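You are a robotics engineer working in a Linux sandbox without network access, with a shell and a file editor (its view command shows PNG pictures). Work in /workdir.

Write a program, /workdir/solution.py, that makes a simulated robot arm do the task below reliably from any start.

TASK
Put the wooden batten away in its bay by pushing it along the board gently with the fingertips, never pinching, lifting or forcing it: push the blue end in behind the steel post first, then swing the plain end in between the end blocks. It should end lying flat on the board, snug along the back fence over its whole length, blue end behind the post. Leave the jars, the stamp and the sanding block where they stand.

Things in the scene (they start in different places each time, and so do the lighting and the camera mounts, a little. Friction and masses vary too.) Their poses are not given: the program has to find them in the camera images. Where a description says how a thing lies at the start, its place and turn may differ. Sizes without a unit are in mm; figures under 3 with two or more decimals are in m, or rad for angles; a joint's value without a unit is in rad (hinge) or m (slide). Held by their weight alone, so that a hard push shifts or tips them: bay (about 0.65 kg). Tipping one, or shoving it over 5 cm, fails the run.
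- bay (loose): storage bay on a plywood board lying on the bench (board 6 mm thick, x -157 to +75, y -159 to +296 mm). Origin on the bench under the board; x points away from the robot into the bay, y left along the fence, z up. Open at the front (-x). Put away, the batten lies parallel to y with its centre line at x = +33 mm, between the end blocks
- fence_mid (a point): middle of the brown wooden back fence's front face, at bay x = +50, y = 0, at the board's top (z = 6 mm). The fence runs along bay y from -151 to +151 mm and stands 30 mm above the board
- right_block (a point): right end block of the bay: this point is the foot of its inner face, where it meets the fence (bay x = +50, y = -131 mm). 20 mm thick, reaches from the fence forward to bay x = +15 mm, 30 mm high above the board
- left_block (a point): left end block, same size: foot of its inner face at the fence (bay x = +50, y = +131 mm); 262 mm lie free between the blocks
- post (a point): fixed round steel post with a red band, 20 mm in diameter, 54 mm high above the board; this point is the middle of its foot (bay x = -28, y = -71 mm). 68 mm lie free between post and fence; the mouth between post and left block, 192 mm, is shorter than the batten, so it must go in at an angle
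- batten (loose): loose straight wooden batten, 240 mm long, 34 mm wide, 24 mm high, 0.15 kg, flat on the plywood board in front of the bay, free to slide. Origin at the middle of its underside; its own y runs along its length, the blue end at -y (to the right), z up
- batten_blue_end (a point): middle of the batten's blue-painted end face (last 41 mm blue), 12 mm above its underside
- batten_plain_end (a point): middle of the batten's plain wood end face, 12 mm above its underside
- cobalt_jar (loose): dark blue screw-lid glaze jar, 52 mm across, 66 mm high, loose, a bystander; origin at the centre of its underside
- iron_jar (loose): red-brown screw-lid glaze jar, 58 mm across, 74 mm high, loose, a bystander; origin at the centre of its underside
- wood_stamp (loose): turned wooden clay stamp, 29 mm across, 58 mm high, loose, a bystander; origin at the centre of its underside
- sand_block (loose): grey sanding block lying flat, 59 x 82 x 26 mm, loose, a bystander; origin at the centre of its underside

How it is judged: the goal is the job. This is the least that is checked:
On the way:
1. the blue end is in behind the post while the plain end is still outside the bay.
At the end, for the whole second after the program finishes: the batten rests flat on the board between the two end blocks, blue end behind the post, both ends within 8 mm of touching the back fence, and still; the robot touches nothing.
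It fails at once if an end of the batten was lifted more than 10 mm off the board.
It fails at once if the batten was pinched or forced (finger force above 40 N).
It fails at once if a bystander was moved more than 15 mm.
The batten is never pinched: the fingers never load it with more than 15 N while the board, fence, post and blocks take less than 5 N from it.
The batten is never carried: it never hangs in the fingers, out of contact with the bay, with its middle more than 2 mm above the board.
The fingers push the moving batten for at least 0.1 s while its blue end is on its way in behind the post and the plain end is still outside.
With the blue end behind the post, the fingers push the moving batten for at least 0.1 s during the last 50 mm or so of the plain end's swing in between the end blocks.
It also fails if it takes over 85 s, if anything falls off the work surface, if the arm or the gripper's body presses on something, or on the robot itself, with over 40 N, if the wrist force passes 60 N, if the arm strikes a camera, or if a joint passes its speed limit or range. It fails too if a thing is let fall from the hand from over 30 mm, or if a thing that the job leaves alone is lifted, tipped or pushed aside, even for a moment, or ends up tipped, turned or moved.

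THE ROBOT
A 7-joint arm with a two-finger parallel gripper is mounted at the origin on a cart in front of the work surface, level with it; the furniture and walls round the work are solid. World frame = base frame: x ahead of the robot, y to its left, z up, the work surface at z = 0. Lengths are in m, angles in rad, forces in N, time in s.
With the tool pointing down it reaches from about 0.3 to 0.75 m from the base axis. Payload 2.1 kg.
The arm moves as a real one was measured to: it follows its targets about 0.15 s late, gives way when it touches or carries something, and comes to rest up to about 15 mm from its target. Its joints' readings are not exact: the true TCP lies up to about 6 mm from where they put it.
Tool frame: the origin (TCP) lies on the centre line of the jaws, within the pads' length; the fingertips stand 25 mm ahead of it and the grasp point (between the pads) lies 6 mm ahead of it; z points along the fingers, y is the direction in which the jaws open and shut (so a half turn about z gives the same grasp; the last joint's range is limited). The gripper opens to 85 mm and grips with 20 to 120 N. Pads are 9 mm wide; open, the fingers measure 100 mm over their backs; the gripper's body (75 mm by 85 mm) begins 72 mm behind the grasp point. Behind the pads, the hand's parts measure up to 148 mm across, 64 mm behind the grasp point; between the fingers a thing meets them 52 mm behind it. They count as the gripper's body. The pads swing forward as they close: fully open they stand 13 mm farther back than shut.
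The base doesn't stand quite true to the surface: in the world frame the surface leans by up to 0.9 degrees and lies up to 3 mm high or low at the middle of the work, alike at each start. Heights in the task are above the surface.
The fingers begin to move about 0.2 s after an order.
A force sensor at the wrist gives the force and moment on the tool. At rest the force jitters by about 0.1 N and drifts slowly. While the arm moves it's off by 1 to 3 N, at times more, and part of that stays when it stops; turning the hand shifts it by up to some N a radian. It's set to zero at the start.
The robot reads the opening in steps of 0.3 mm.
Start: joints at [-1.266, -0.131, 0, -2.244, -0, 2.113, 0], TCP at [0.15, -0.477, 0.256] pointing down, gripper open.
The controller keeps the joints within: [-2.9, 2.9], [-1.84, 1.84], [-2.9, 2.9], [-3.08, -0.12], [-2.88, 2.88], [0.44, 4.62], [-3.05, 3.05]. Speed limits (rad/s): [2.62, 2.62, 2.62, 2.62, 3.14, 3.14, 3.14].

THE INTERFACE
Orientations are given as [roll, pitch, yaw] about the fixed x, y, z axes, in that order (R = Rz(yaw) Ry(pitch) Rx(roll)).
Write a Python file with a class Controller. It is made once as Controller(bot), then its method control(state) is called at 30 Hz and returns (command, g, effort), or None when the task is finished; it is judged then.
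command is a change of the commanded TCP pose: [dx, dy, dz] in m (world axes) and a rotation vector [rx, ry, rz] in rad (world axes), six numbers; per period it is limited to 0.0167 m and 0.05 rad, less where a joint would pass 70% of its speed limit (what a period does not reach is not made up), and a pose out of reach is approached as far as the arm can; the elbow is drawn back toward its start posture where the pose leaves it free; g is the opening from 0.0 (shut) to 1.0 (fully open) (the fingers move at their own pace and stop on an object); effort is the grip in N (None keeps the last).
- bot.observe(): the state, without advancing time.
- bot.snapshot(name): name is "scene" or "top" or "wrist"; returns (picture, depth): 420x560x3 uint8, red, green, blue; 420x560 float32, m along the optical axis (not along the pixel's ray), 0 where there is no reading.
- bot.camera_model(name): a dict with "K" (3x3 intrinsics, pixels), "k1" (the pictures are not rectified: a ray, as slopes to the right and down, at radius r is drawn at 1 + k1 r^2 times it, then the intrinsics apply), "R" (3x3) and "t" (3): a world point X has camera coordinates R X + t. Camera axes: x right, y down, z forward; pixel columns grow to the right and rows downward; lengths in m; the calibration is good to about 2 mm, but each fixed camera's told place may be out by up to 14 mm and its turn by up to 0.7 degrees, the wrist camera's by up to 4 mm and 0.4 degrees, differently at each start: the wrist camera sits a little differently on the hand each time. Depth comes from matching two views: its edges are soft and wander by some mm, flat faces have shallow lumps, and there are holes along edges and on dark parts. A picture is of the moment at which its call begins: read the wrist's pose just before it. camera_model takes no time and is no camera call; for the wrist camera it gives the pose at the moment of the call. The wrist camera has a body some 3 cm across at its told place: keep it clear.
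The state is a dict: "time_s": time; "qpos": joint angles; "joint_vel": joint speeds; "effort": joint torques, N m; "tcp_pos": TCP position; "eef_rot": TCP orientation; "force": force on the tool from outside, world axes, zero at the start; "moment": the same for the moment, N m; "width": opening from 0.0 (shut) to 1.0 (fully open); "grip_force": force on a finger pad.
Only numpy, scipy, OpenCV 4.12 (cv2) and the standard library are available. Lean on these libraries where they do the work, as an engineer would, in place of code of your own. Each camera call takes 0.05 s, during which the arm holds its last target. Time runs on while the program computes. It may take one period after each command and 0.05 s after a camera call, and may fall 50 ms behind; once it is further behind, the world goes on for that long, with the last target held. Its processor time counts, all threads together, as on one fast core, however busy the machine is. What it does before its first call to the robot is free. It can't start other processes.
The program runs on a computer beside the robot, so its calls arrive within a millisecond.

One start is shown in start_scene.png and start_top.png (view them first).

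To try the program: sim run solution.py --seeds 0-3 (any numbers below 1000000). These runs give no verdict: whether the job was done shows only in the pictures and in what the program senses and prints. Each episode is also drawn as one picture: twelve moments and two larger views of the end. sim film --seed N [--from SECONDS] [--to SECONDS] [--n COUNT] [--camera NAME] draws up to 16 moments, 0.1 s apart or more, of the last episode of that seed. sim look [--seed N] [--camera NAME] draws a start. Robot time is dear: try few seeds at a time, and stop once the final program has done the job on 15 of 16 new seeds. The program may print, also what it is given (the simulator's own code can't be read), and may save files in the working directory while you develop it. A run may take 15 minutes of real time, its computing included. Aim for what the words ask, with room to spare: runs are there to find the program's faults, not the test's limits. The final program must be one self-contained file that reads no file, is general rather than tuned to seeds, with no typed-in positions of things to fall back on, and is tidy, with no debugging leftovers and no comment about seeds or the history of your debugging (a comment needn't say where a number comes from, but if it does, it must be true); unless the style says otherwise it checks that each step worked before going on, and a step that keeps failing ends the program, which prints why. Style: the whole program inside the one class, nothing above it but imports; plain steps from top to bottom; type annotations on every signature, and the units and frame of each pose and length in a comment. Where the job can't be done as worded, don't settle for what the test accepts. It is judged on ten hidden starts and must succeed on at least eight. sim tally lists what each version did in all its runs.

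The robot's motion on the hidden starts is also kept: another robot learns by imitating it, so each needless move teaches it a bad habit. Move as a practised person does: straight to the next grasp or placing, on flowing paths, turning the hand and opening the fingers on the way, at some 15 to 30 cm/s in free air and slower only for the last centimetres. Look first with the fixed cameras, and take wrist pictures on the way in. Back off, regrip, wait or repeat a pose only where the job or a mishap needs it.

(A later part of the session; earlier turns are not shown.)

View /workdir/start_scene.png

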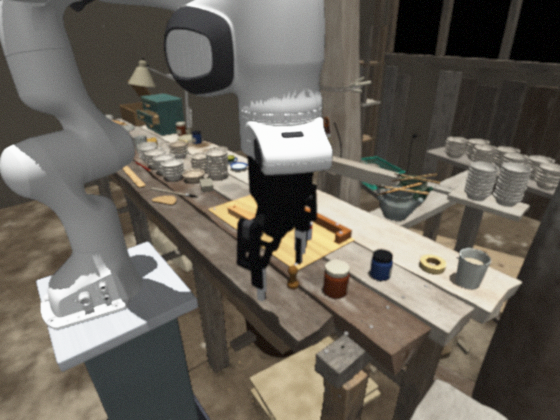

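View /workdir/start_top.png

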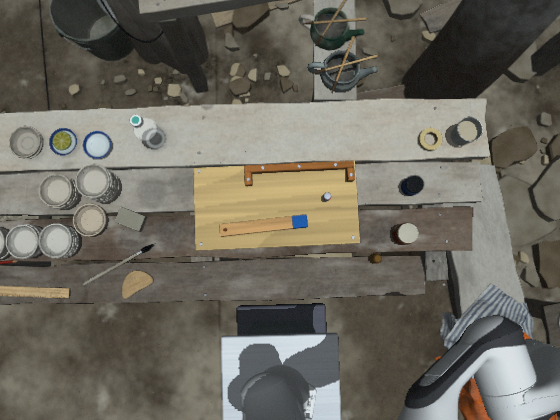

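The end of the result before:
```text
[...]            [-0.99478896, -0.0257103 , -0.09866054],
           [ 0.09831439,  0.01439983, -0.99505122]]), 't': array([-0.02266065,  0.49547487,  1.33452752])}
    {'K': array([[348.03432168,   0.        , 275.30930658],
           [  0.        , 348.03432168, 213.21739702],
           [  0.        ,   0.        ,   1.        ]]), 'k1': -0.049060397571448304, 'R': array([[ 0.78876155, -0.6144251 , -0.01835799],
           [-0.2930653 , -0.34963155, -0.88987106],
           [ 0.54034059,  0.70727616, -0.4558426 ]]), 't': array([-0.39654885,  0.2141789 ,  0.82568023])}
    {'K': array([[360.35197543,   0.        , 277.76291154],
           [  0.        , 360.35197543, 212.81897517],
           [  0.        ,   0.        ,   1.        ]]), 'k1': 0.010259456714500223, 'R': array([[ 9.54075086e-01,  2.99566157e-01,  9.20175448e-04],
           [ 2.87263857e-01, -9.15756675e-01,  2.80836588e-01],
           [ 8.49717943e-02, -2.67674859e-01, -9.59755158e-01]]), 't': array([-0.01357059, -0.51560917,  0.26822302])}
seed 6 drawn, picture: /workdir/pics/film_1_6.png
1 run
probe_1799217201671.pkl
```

```bash
cd /workdir; cat > v.py <<'E'
import pickle,glob,cv2,numpy as np
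from scipy.spatial.transform import Rotation as Ro
np.set_printoptions(precision=4,suppress=True)
out,log=pickle.load(open(sorted(glob.glob('d/probe*'))[-1],'rb'))
ims=[]
for n,st,m,im,d in out[3:]:
    if n=='wrist':
        R=Ro.from_euler('xyz',st['eef_rot']).as_matrix(); c=-m['R'].T@m['t']
        print(st['tcp_pos'],st['eef_rot'],st['width'],st['force'],R.T@(c-st['tcp_pos']),'\n',R.T@m['R'].T, st['qpos'])
        dd=cv2.applyColorMap(np.clip((d-.05)/.3*255,0,255).astype('u1'),cv2.COLORMAP_TURBO); dd[d==0]=0
        ims.append(np.vstack([im[...,::-1],dd]))
cv2.imwrite('m.png',np.hstack(ims))
cv2.imwrite('m2.png',np.vstack([np.hstack([o[3][...,::-1] for o in out[3:] if o[0]==k]) for k in('top','scene')]))
for st,p in log[1::8]: print(round(st['time_s'],2),p,(st['tcp_pos']-p)*1000,st['force'],st['eef_rot'],round(st['width'],3))
E
python3 v.py
```

View /workdir/m.png

View /workdir/m2.png

```text
[0.4141 0.0498 0.2014] [-3.1335  0.0121  0.0054] 1.0013348946135832 [-2.5341 -0.71    0.0669] [-0.0801 -0.0129 -0.1461] 
 [[ 0.0006  0.9595  0.2816]
 [-1.      0.0009 -0.0007]
 [-0.0009 -0.2816  0.9595]] [-0.2576 -0.3229  0.3708 -2.5677  0.1598  2.2477 -0.0117]
[0.3759 0.0498 0.101 ] [-3.1334  0.0205  0.0044] 0.5994613583138173 [-3.1464 -0.8235  0.0354] [-0.0801 -0.0129 -0.1461] 
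 [[ 0.0006  0.9595  0.2816]
 [-1.      0.0009 -0.0007]
 [-0.0009 -0.2816  0.9595]] [-0.0896 -0.1867  0.2318 -2.7673  0.0981  2.564   0.0508]
[0.4788 0.1809 0.1004] [ 3.1301 -0.016   1.5497] 0.1507025761124122 [-2.4061 -3.9381  0.24  ] [-0.08   -0.0129 -0.1461] 
 [[ 0.0006  0.9595  0.2816]
 [-1.      0.0009 -0.0007]
 [-0.0009 -0.2816  0.9595]] [ 0.1893  0.1445  0.1667 -2.3695 -0.023   2.5284 -1.1768]
[0.4837 0.1001 0.0954] [-3.1376  0.0106  1.5615] 0.0 [-2.4677 -4.0847  0.1105] [-0.08   -0.0129 -0.1461] 
 [[ 0.0006  0.9595  0.2816]
 [-1.      0.0009 -0.0007]
 [-0.0009 -0.2816  0.9595]] [ 0.1752  0.1207  0.0313 -2.4106 -0.023   2.525  -1.3364]
0.18 [ 0.1501 -0.4762  0.256 ] [-0.1366 -0.275   0.0235] [-0.0068  0.0186  0.061 ] [ 3.1416  0.0008 -1.2659] 1.001
0.45 [ 0.1607 -0.4555  0.2538] [ -8.2344 -18.2194   0.2036] [-0.5981 -0.9101  0.3513] [ 3.1409  0.0052 -1.2594] 1.001
0.72 [ 0.1853 -0.4076  0.2487] [-11.9982 -36.3058  -2.1764] [ 0.116  -0.5152  0.4538] [ 3.1358  0.0248 -1.1921] 1.001
0.98 [ 0.2199 -0.34    0.2415] [-16.4207 -44.237    0.9983] [-1.4013  0.0859  0.1677] [ 3.1298  0.0361 -1.0582] 1.001
1.25 [ 0.2608 -0.2604  0.2331] [-19.034  -46.6637   2.0766] [ 0.6398 -0.7605  0.6324] [ 3.1311  0.043  -0.8836] 1.001
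1.52 [ 0.3038 -0.1765  0.2241] [-21.3552 -45.5398   2.9879] [-1.4095 -1.3002  0.8672] [ 3.1307  0.0425 -0.6865] 1.001
1.78 [ 0.3451 -0.0959  0.2155] [-23.7571 -41.4071   4.4552] [-2.1494  1.2534 -0.0897] [ 3.1315  0.0372 -0.475 ] 1.001
2.05 [ 0.3808 -0.0264  0.2081] [-26.5768 -36.5419   6.6829] [-3.1694  0.732  -0.377 ] [ 3.1247  0.0124 -0.2778] 1.001
2.32 [0.4069 0.0244 0.2027] [-22.4615 -26.6652   6.4379] [-2.2597 -0.0127  0.0978] [ 3.1263 -0.0002 -0.1261] 1.001
2.58 [0.4194 0.0489 0.2001] [-13.0056  -9.2566   3.0444] [-2.3949 -0.3777  0.4876] [-3.1338  0.0047 -0.0316] 1.001
2.85 [0.42 0.05 0.2 ] [-6.137   1.2252 -0.0741] [-2.7978 -0.532  -0.1504] [-3.1332  0.0128  0.0029] 1.001
3.12 [0.42 0.05 0.2 ] [-5.7003 -0.7169  1.1356] [-2.683  -0.7468  0.1474] [-3.1333  0.0116  0.0047] 1.001
3.53 [0.4195 0.05   0.1987] [-5.6468 -0.1431  2.4122] [-2.652  -0.8971  0.0627] [-3.1326  0.0136  0.0053] 1.001
3.8 [0.4096 0.05   0.1741] [ 1.742   0.1973 20.4938] [-2.5351 -0.4718  0.9574] [-3.1318  0.0191  0.0052] 0.784
4.07 [0.3941 0.05   0.1352] [ 2.532  -0.0559 23.1835] [-3.2731 -0.9574  0.113 ] [-3.1318  0.0295  0.0049] 0.599
4.33 [0.3819 0.05   0.1049] [-0.9258 -0.3138 15.3392] [-2.9587 -0.2845  0.2482] [-3.1332  0.0296  0.0047] 0.599
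4.6 [0.38 0.05 0.1 ] [-5.4516 -0.2793  0.5457] [-3.3808 -1.0317 -0.2013] [-3.1335  0.0254  0.0045] 0.599
4.87 [0.38 0.05 0.1 ] [-4.2275 -0.2161  0.6347] [-3.1084 -0.7175  0.1891] [-3.1333  0.0211  0.0043] 0.599
5.13 [0.38 0.05 0.1 ] [-4.0628 -0.1836  0.9721] [-3.1464 -0.8235  0.0354] [-3.1334  0.0205  0.0044] 0.599
5.55 [0.3859 0.0577 0.1   ] [-9.6402 -6.5908  1.3777] [-3.0451 -1.444   0.5109] [-3.1356  0.0183  0.0139] 0.502
5.82 [0.4011 0.0775 0.1   ] [-16.8851 -12.3717   4.4872] [-3.8828 -1.3213  0.61  ] [-3.1398  0.007   0.143 ] 0.151
6.08 [0.4217 0.1042 0.1   ] [-19.088  -15.4309   5.4442] [-3.9484 -2.1058  1.9954] [-3.1381 -0.0016  0.4055] 0.151
6.35 [0.4437 0.1328 0.1   ] [-17.9069 -15.0147   4.8304] [-3.8809 -1.5789  0.5113] [-3.1403 -0.0127  0.7353] 0.151
6.62 [0.4633 0.1583 0.1   ] [-13.5592 -12.2951   3.7825] [-3.224  -3.9669 -0.7369] [ 3.132  -0.0241  1.0702] 0.151
6.88 [0.4766 0.1755 0.1   ] [-8.6495 -7.5478  2.553 ] [-2.6833 -3.9153 -0.0319] [ 3.1267 -0.0227  1.3492] 0.151
7.15 [0.48 0.18 0.1 ] [-2.3697  0.2396  1.3511] [-2.4862 -3.8651  0.2168] [ 3.1283 -0.02    1.5118] 0.151
7.42 [0.48 0.18 0.1 ] [-1.4258  1.3753  0.5013] [-2.5417 -3.7972  0.3387] [ 3.131  -0.0185  1.5451] 0.151
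7.68 [0.48 0.18 0.1 ] [-1.2683  0.9688  0.3733] [-2.3961 -3.9178  0.1944] [ 3.1303 -0.0165  1.5493] 0.151
8.1 [0.48   0.1761 0.1   ] [-1.0065  4.2299  0.2662] [-2.7807 -3.8201  0.2886] [ 3.1296 -0.0142  1.5509] 0.151
8.37 [0.48   0.1616 0.1   ] [ 1.4789  9.7304 -0.1691] [-2.9728 -3.9006  0.2853] [ 3.1311 -0.0104  1.5511] 0.0
8.63 [0.48   0.1413 0.1   ] [ 3.888  12.398  -2.6527] [-2.7397 -3.8198  0.0057] [ 3.1359 -0.0034  1.5528] 0.0
8.9 [0.48   0.1207 0.1   ] [ 4.9236 12.1296 -5.6819] [-2.6942 -4.0707  0.0528] [-3.1408  0.004   1.5554] 0.0
9.17 [0.48   0.1052 0.1   ] [ 4.8411  7.5247 -5.1496] [-2.9588 -4.2109  0.4023] [-3.139   0.0082  1.5572] 0.0
9.43 [0.48 0.1  0.1 ] [ 3.95    1.2636 -4.6724] [-2.3362 -4.3986 -0.0988] [-3.1378  0.0103  1.5596] 0.0
9.7 [0.48 0.1  0.1 ] [ 3.6584  0.0912 -4.609 ] [-2.3022 -4.2545  0.0762] [-3.1376  0.0106  1.5612] 0.0
9.97 [0.48 0.1  0.1 ] [ 3.664   0.091  -4.6057] [-2.489  -3.9809  0.1266] [-3.1376  0.0106  1.5615] 0.0
```

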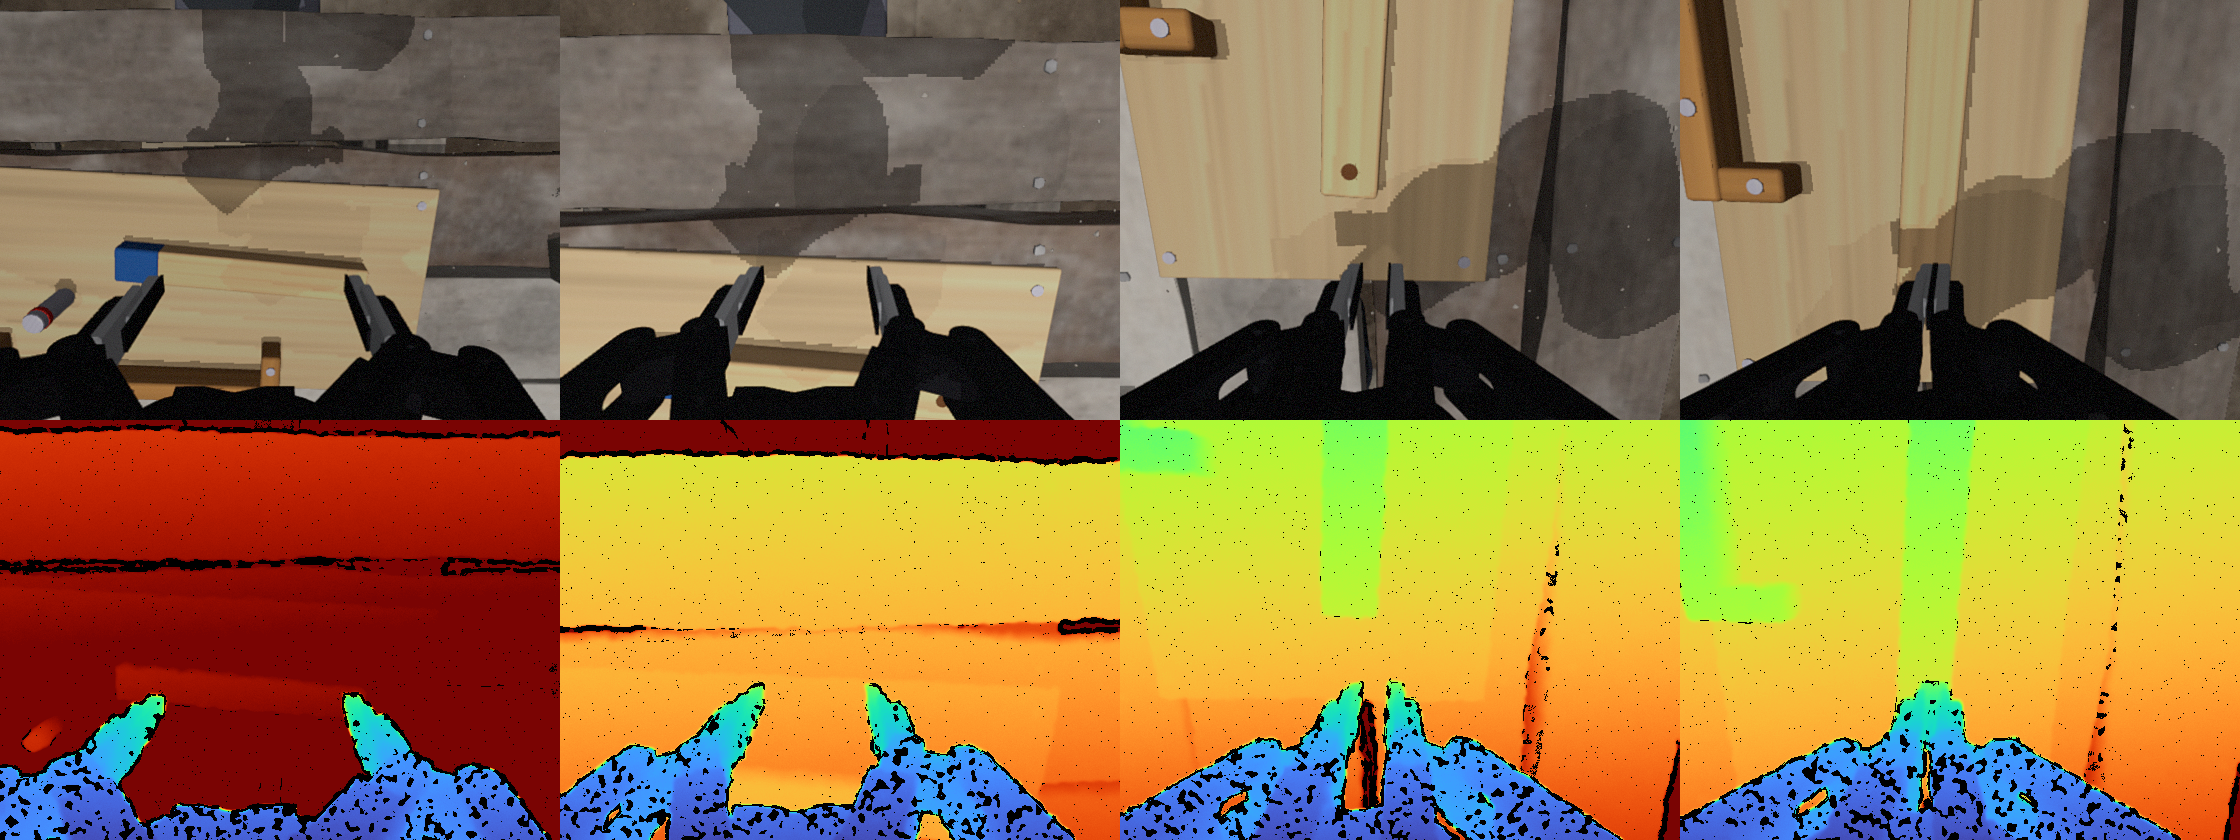

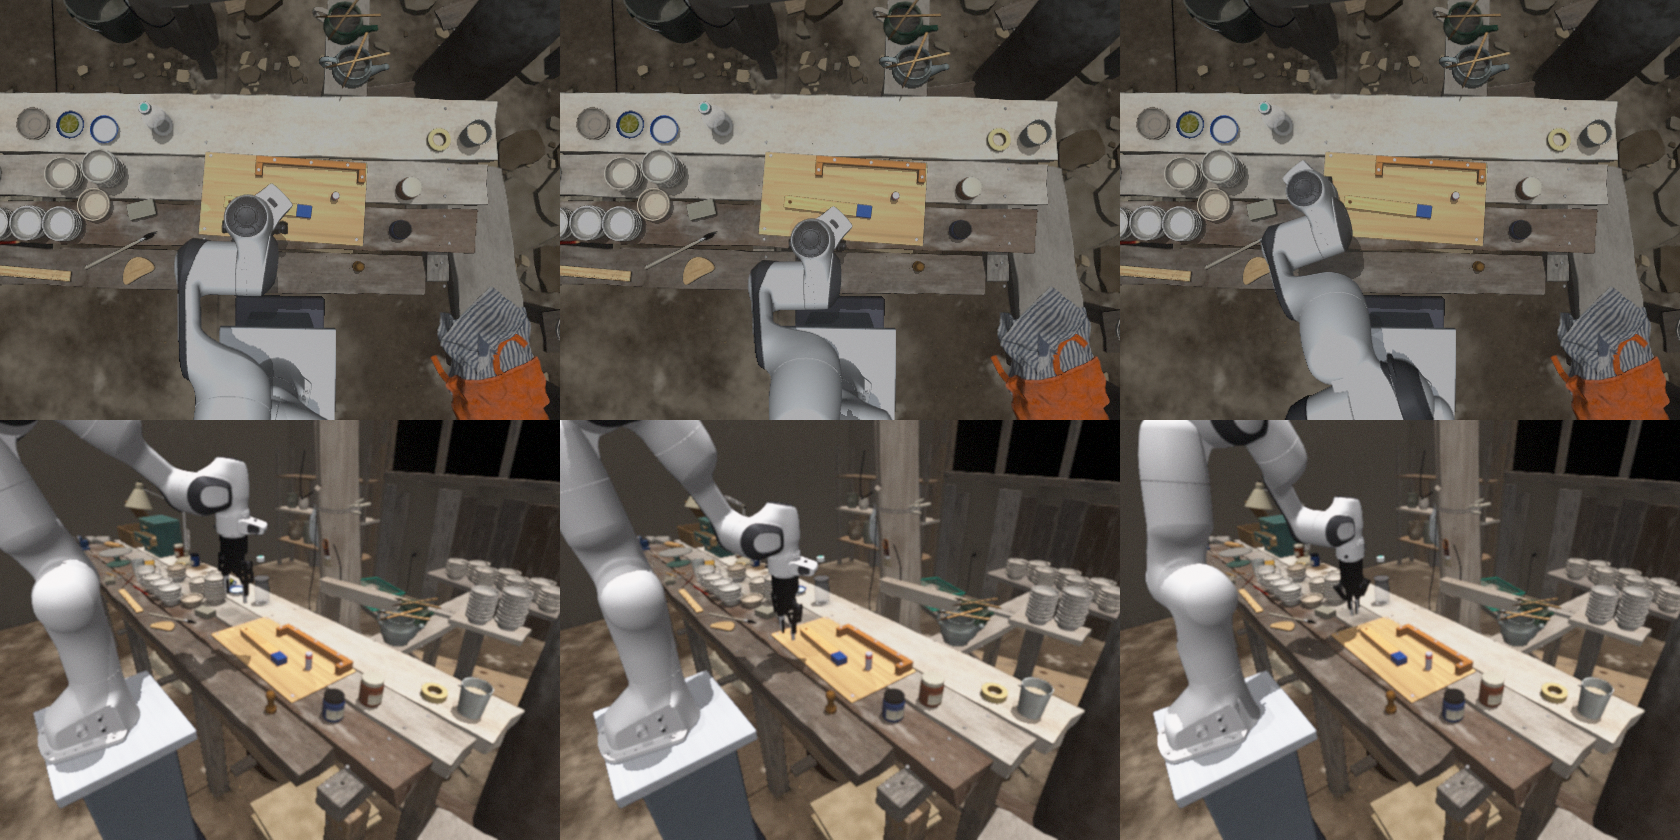

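```bash
cd /workdir; cat > v2.py <<'E'
import pickle,glob,cv2,numpy as np
np.set_printoptions(precision=4,suppress=True)
out,log=pickle.load(open(sorted(glob.glob('d/probe*'))[-1],'rb'))
def cloud(m,d):
    v,u=np.mgrid[:420,:560]; K=m['K']; x=(u-K[0,2])/K[0,0]; y=(v-K[1,2])/K[1,1]
    a,b=x,y
    for _ in range(5): s=1+m['k1']*(a*a+b*b); a,b=x/s,y/s
    return (np.dstack([a*d,b*d,d])-m['t'])@m['R']
ims=[]
for i in [0,1,3,6,9,12]:
    n,st,m,im,d=out[i]; P=cloud(m,d); ok=(d>0)&(P[...,2]<.1)&(P[...,2]>-.03)
    P=P[ok]; C=im[ok]; o=np.argsort(P[:,2]); P=P[o];C=C[o]
    H=np.zeros((400,620,3),'u1'); I=H.copy()
    r=((.72-P[:,0])*1000).astype(int); c=((.33-P[:,1])*1000).astype(int)
    col=cv2.applyColorMap(np.clip((P[:,2]+.01)/.07*255,0,255).astype('u1')[:,None],cv2.COLORMAP_TURBO)[:,0]
    k=3 if n!='wrist' else 1
    for a in range(k):
      for b in range(k):
        g=(r>=0)&(r<397)&(c>=0)&(c<617); H[r[g]+a,c[g]+b]=col[g]; I[r[g]+a,c[g]+b]=C[g][:,::-1]
    ims.append(np.vstack([I,H]))
cv2.imwrite('m.png',np.vstack([np.hstack(ims[:3]),np.hstack(ims[3:])]))
cv2.imwrite('m2.png',np.hstack([cv2.resize(out[i][3][230:380,170:430,::-1],None,fx=4,fy=4,interpolation=cv2.INTER_CUBIC) for i in (9,12)]))
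E
python3 v2.py
```

View /workdir/m.png

View /workdir/m2.png

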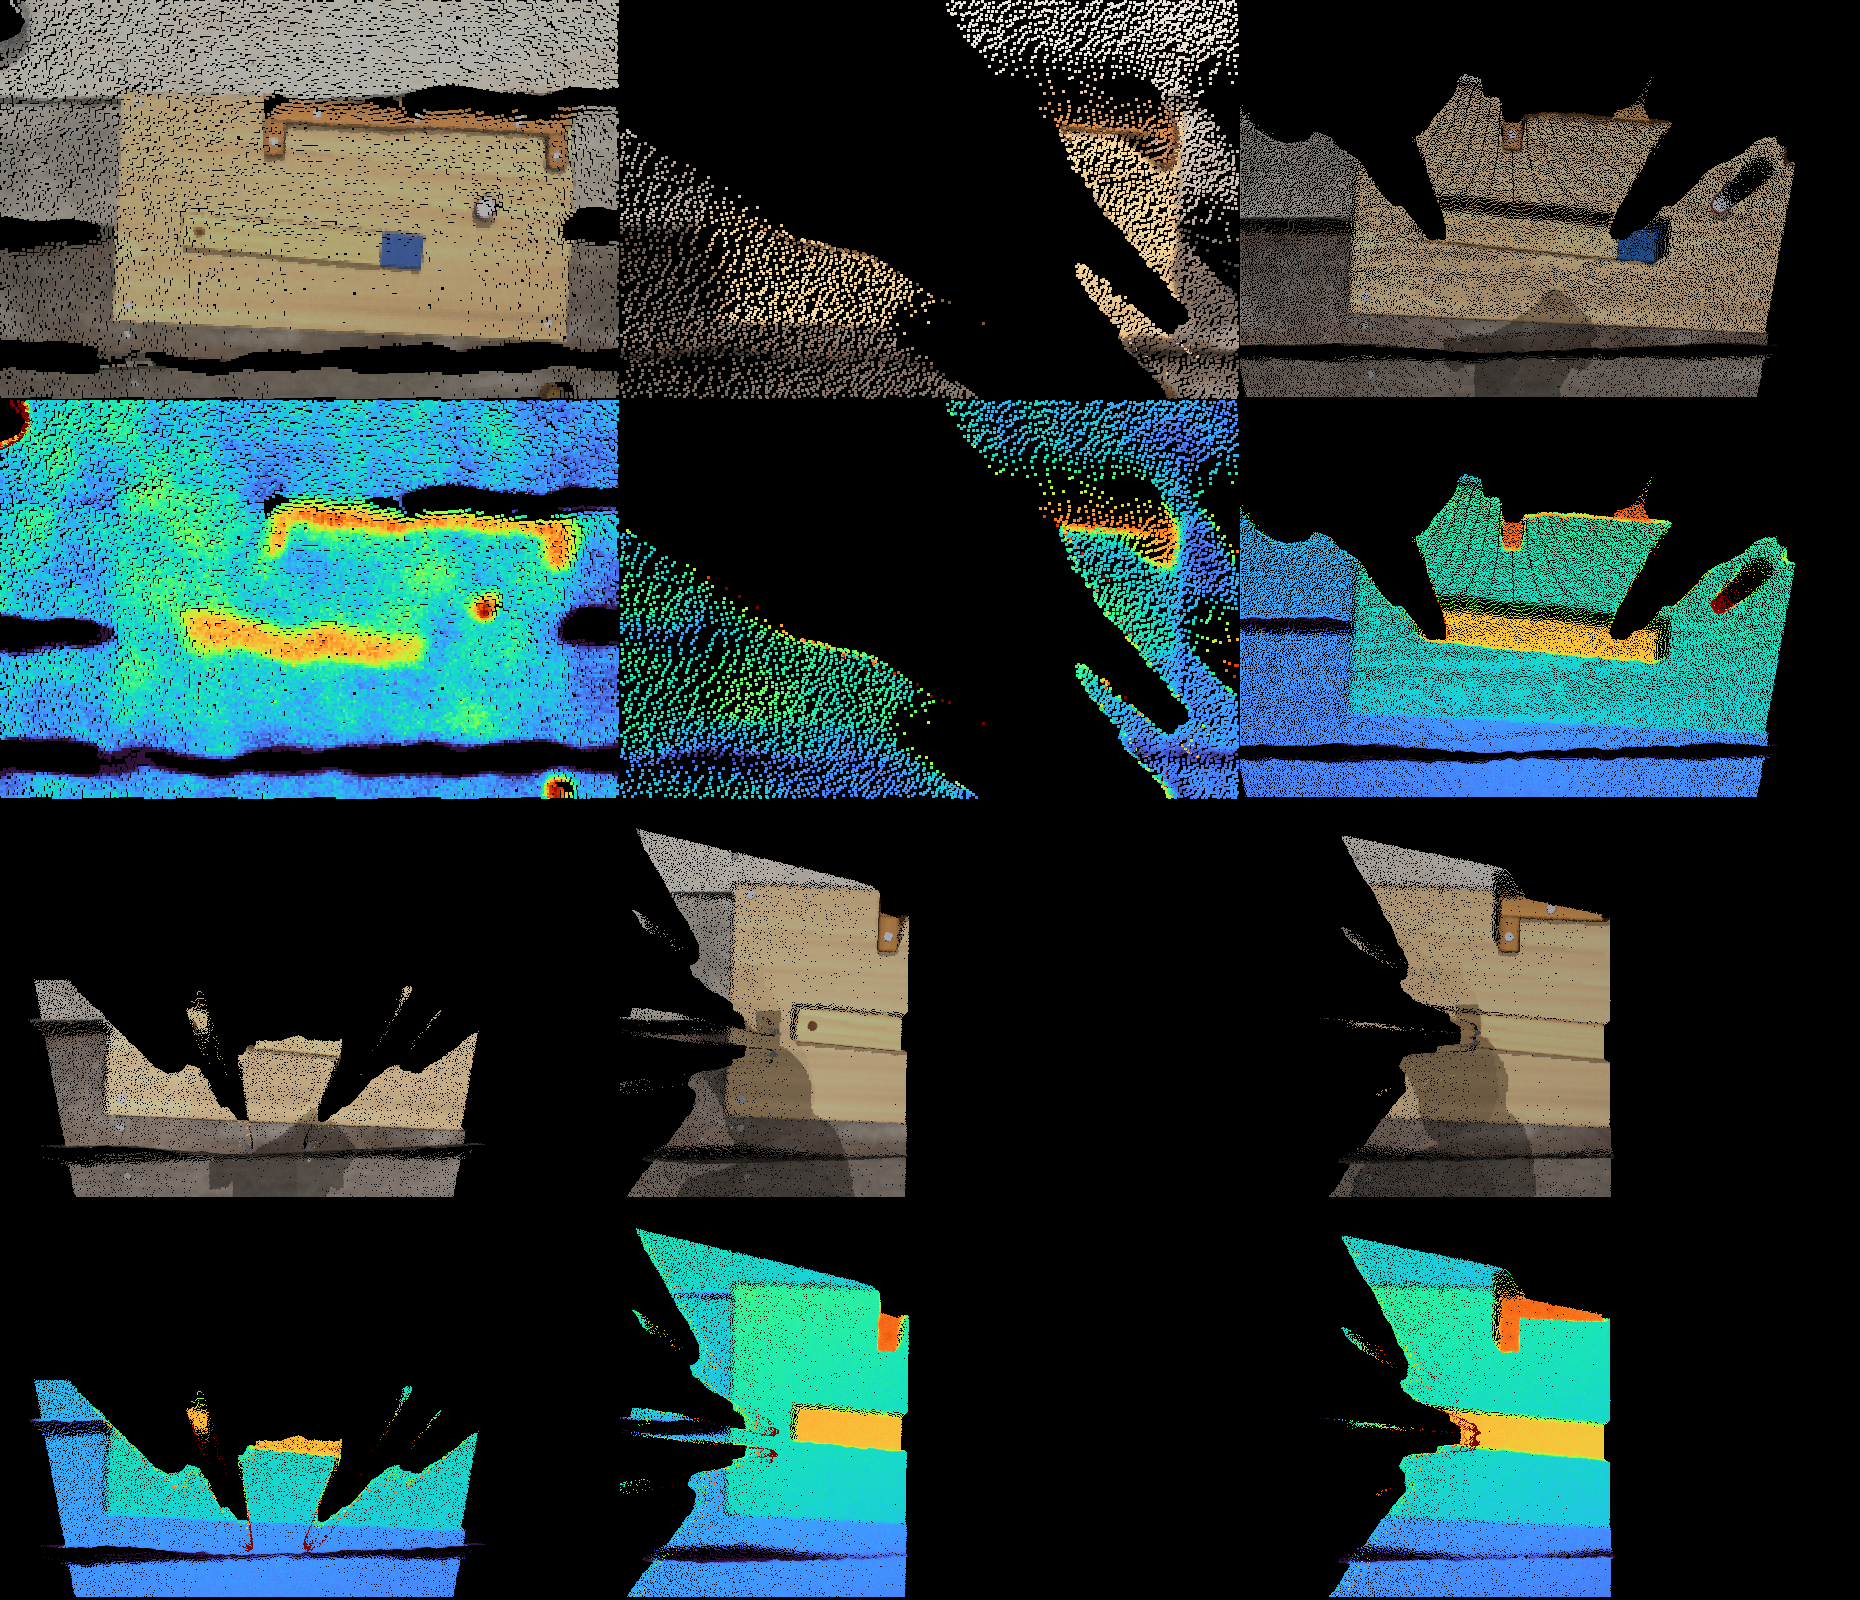

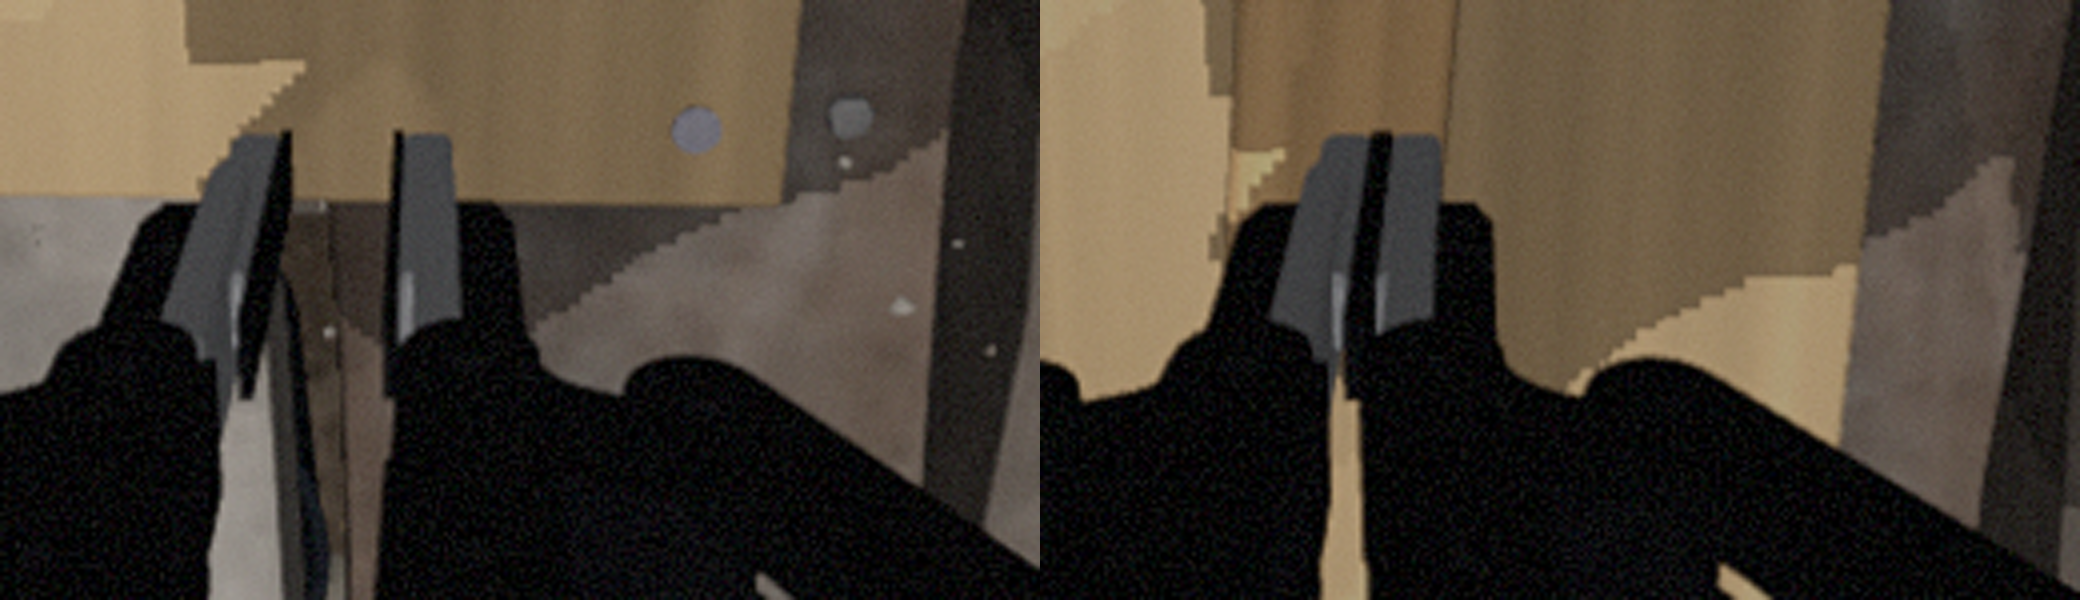

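```bash
cd /workdir; cat > v3.py <<'E'
import pickle,glob,cv2,numpy as np
from scipy.spatial.transform import Rotation as Ro
np.set_printoptions(precision=2,suppress=True,linewidth=200)
out,log=pickle.load(open(sorted(glob.glob('d/probe*'))[-1],'rb'))
exec(open('v2.py').read().split('def cloud')[1].split('ims=')[0].join(['def cloud','']))
rows=[]
for i in [2,3,6,9,12]:
    n,st,m,im,d=out[i]; R=Ro.from_euler('xyz',st['eef_rot']).as_matrix()
    P=((cloud(m,d)-st['tcp_pos'])@R)*1000; ok=(d>0)&(d<.215); C=im[ok]; P=P[ok]
    A=np.full((500,1000,3),255,'u1')
    for p,c in zip(P,C):
        if -60<p[2]<40:
            c=tuple(int(min(255,x*2)) for x in c[::-1])
            cv2.circle(A,(int(350+p[1]*5),int(300+p[2]*5)),1,c,-1); cv2.circle(A,(int(850+p[0]*5),int(300+p[2]*5)),1,c,-1)
    w=st['width']*42.5
    for y in(-w,w): cv2.line(A,(int(350+y*5),0),(int(350+y*5),500),(0,0,255))
    for x in(-4.5,4.5): cv2.line(A,(int(850+x*5),0),(int(850+x*5),500),(0,0,255))
    for z in(12,25): cv2.line(A,(0,300+z*5),(1000,300+z*5),(255,0,0))
    rows.append(A)
n,st,m,im,d=out[2]
dd=cv2.applyColorMap(np.clip((d-.1)/.15*255,0,255).astype('u1'),cv2.COLORMAP_TURBO); dd[d==0]=0
rows.append(cv2.resize(np.vstack([im[265:365,60:460,::-1],dd[265:365,60:460]]),(1000,500),interpolation=0))
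cv2.imwrite('m.png',np.vstack([np.hstack(rows[i:i+2]) for i in(0,2,4)]))
E
python3 v3.py; for s in $(seq 7 24); do sim look --seed $s --camera top >/dev/null; done; python3 -c "
import cv2,numpy as np
im=[cv2.imread(f'pics/look_{i}.png')[110:290,120:440] for i in list(range(1,7))+list(range(8,26))]
def f(i):
    i=cv2.GaussianBlur(i,(0,0),1).astype('f4'); y=(np.minimum(i[...,2],i[...,1]*1.5)-i[...,0])/(i.max(2)+20)
    return cv2.applyColorMap(np.clip(y*400,0,255).astype('u1'),cv2.COLORMAP_TURBO)
cv2.imwrite('m2.png',np.vstack([np.vstack([np.hstack(im[k:k+6]),np.hstack([f(i) for i in im[k:k+6]])]) for k in range(0,24,6)]))"
```

View /workdir/m.png

View /workdir/m2.png

```text
/workdir/v3.py:13: RuntimeWarning: overflow encountered in scalar multiply
  c=tuple(int(min(255,x*2)) for x in c[::-1])
```

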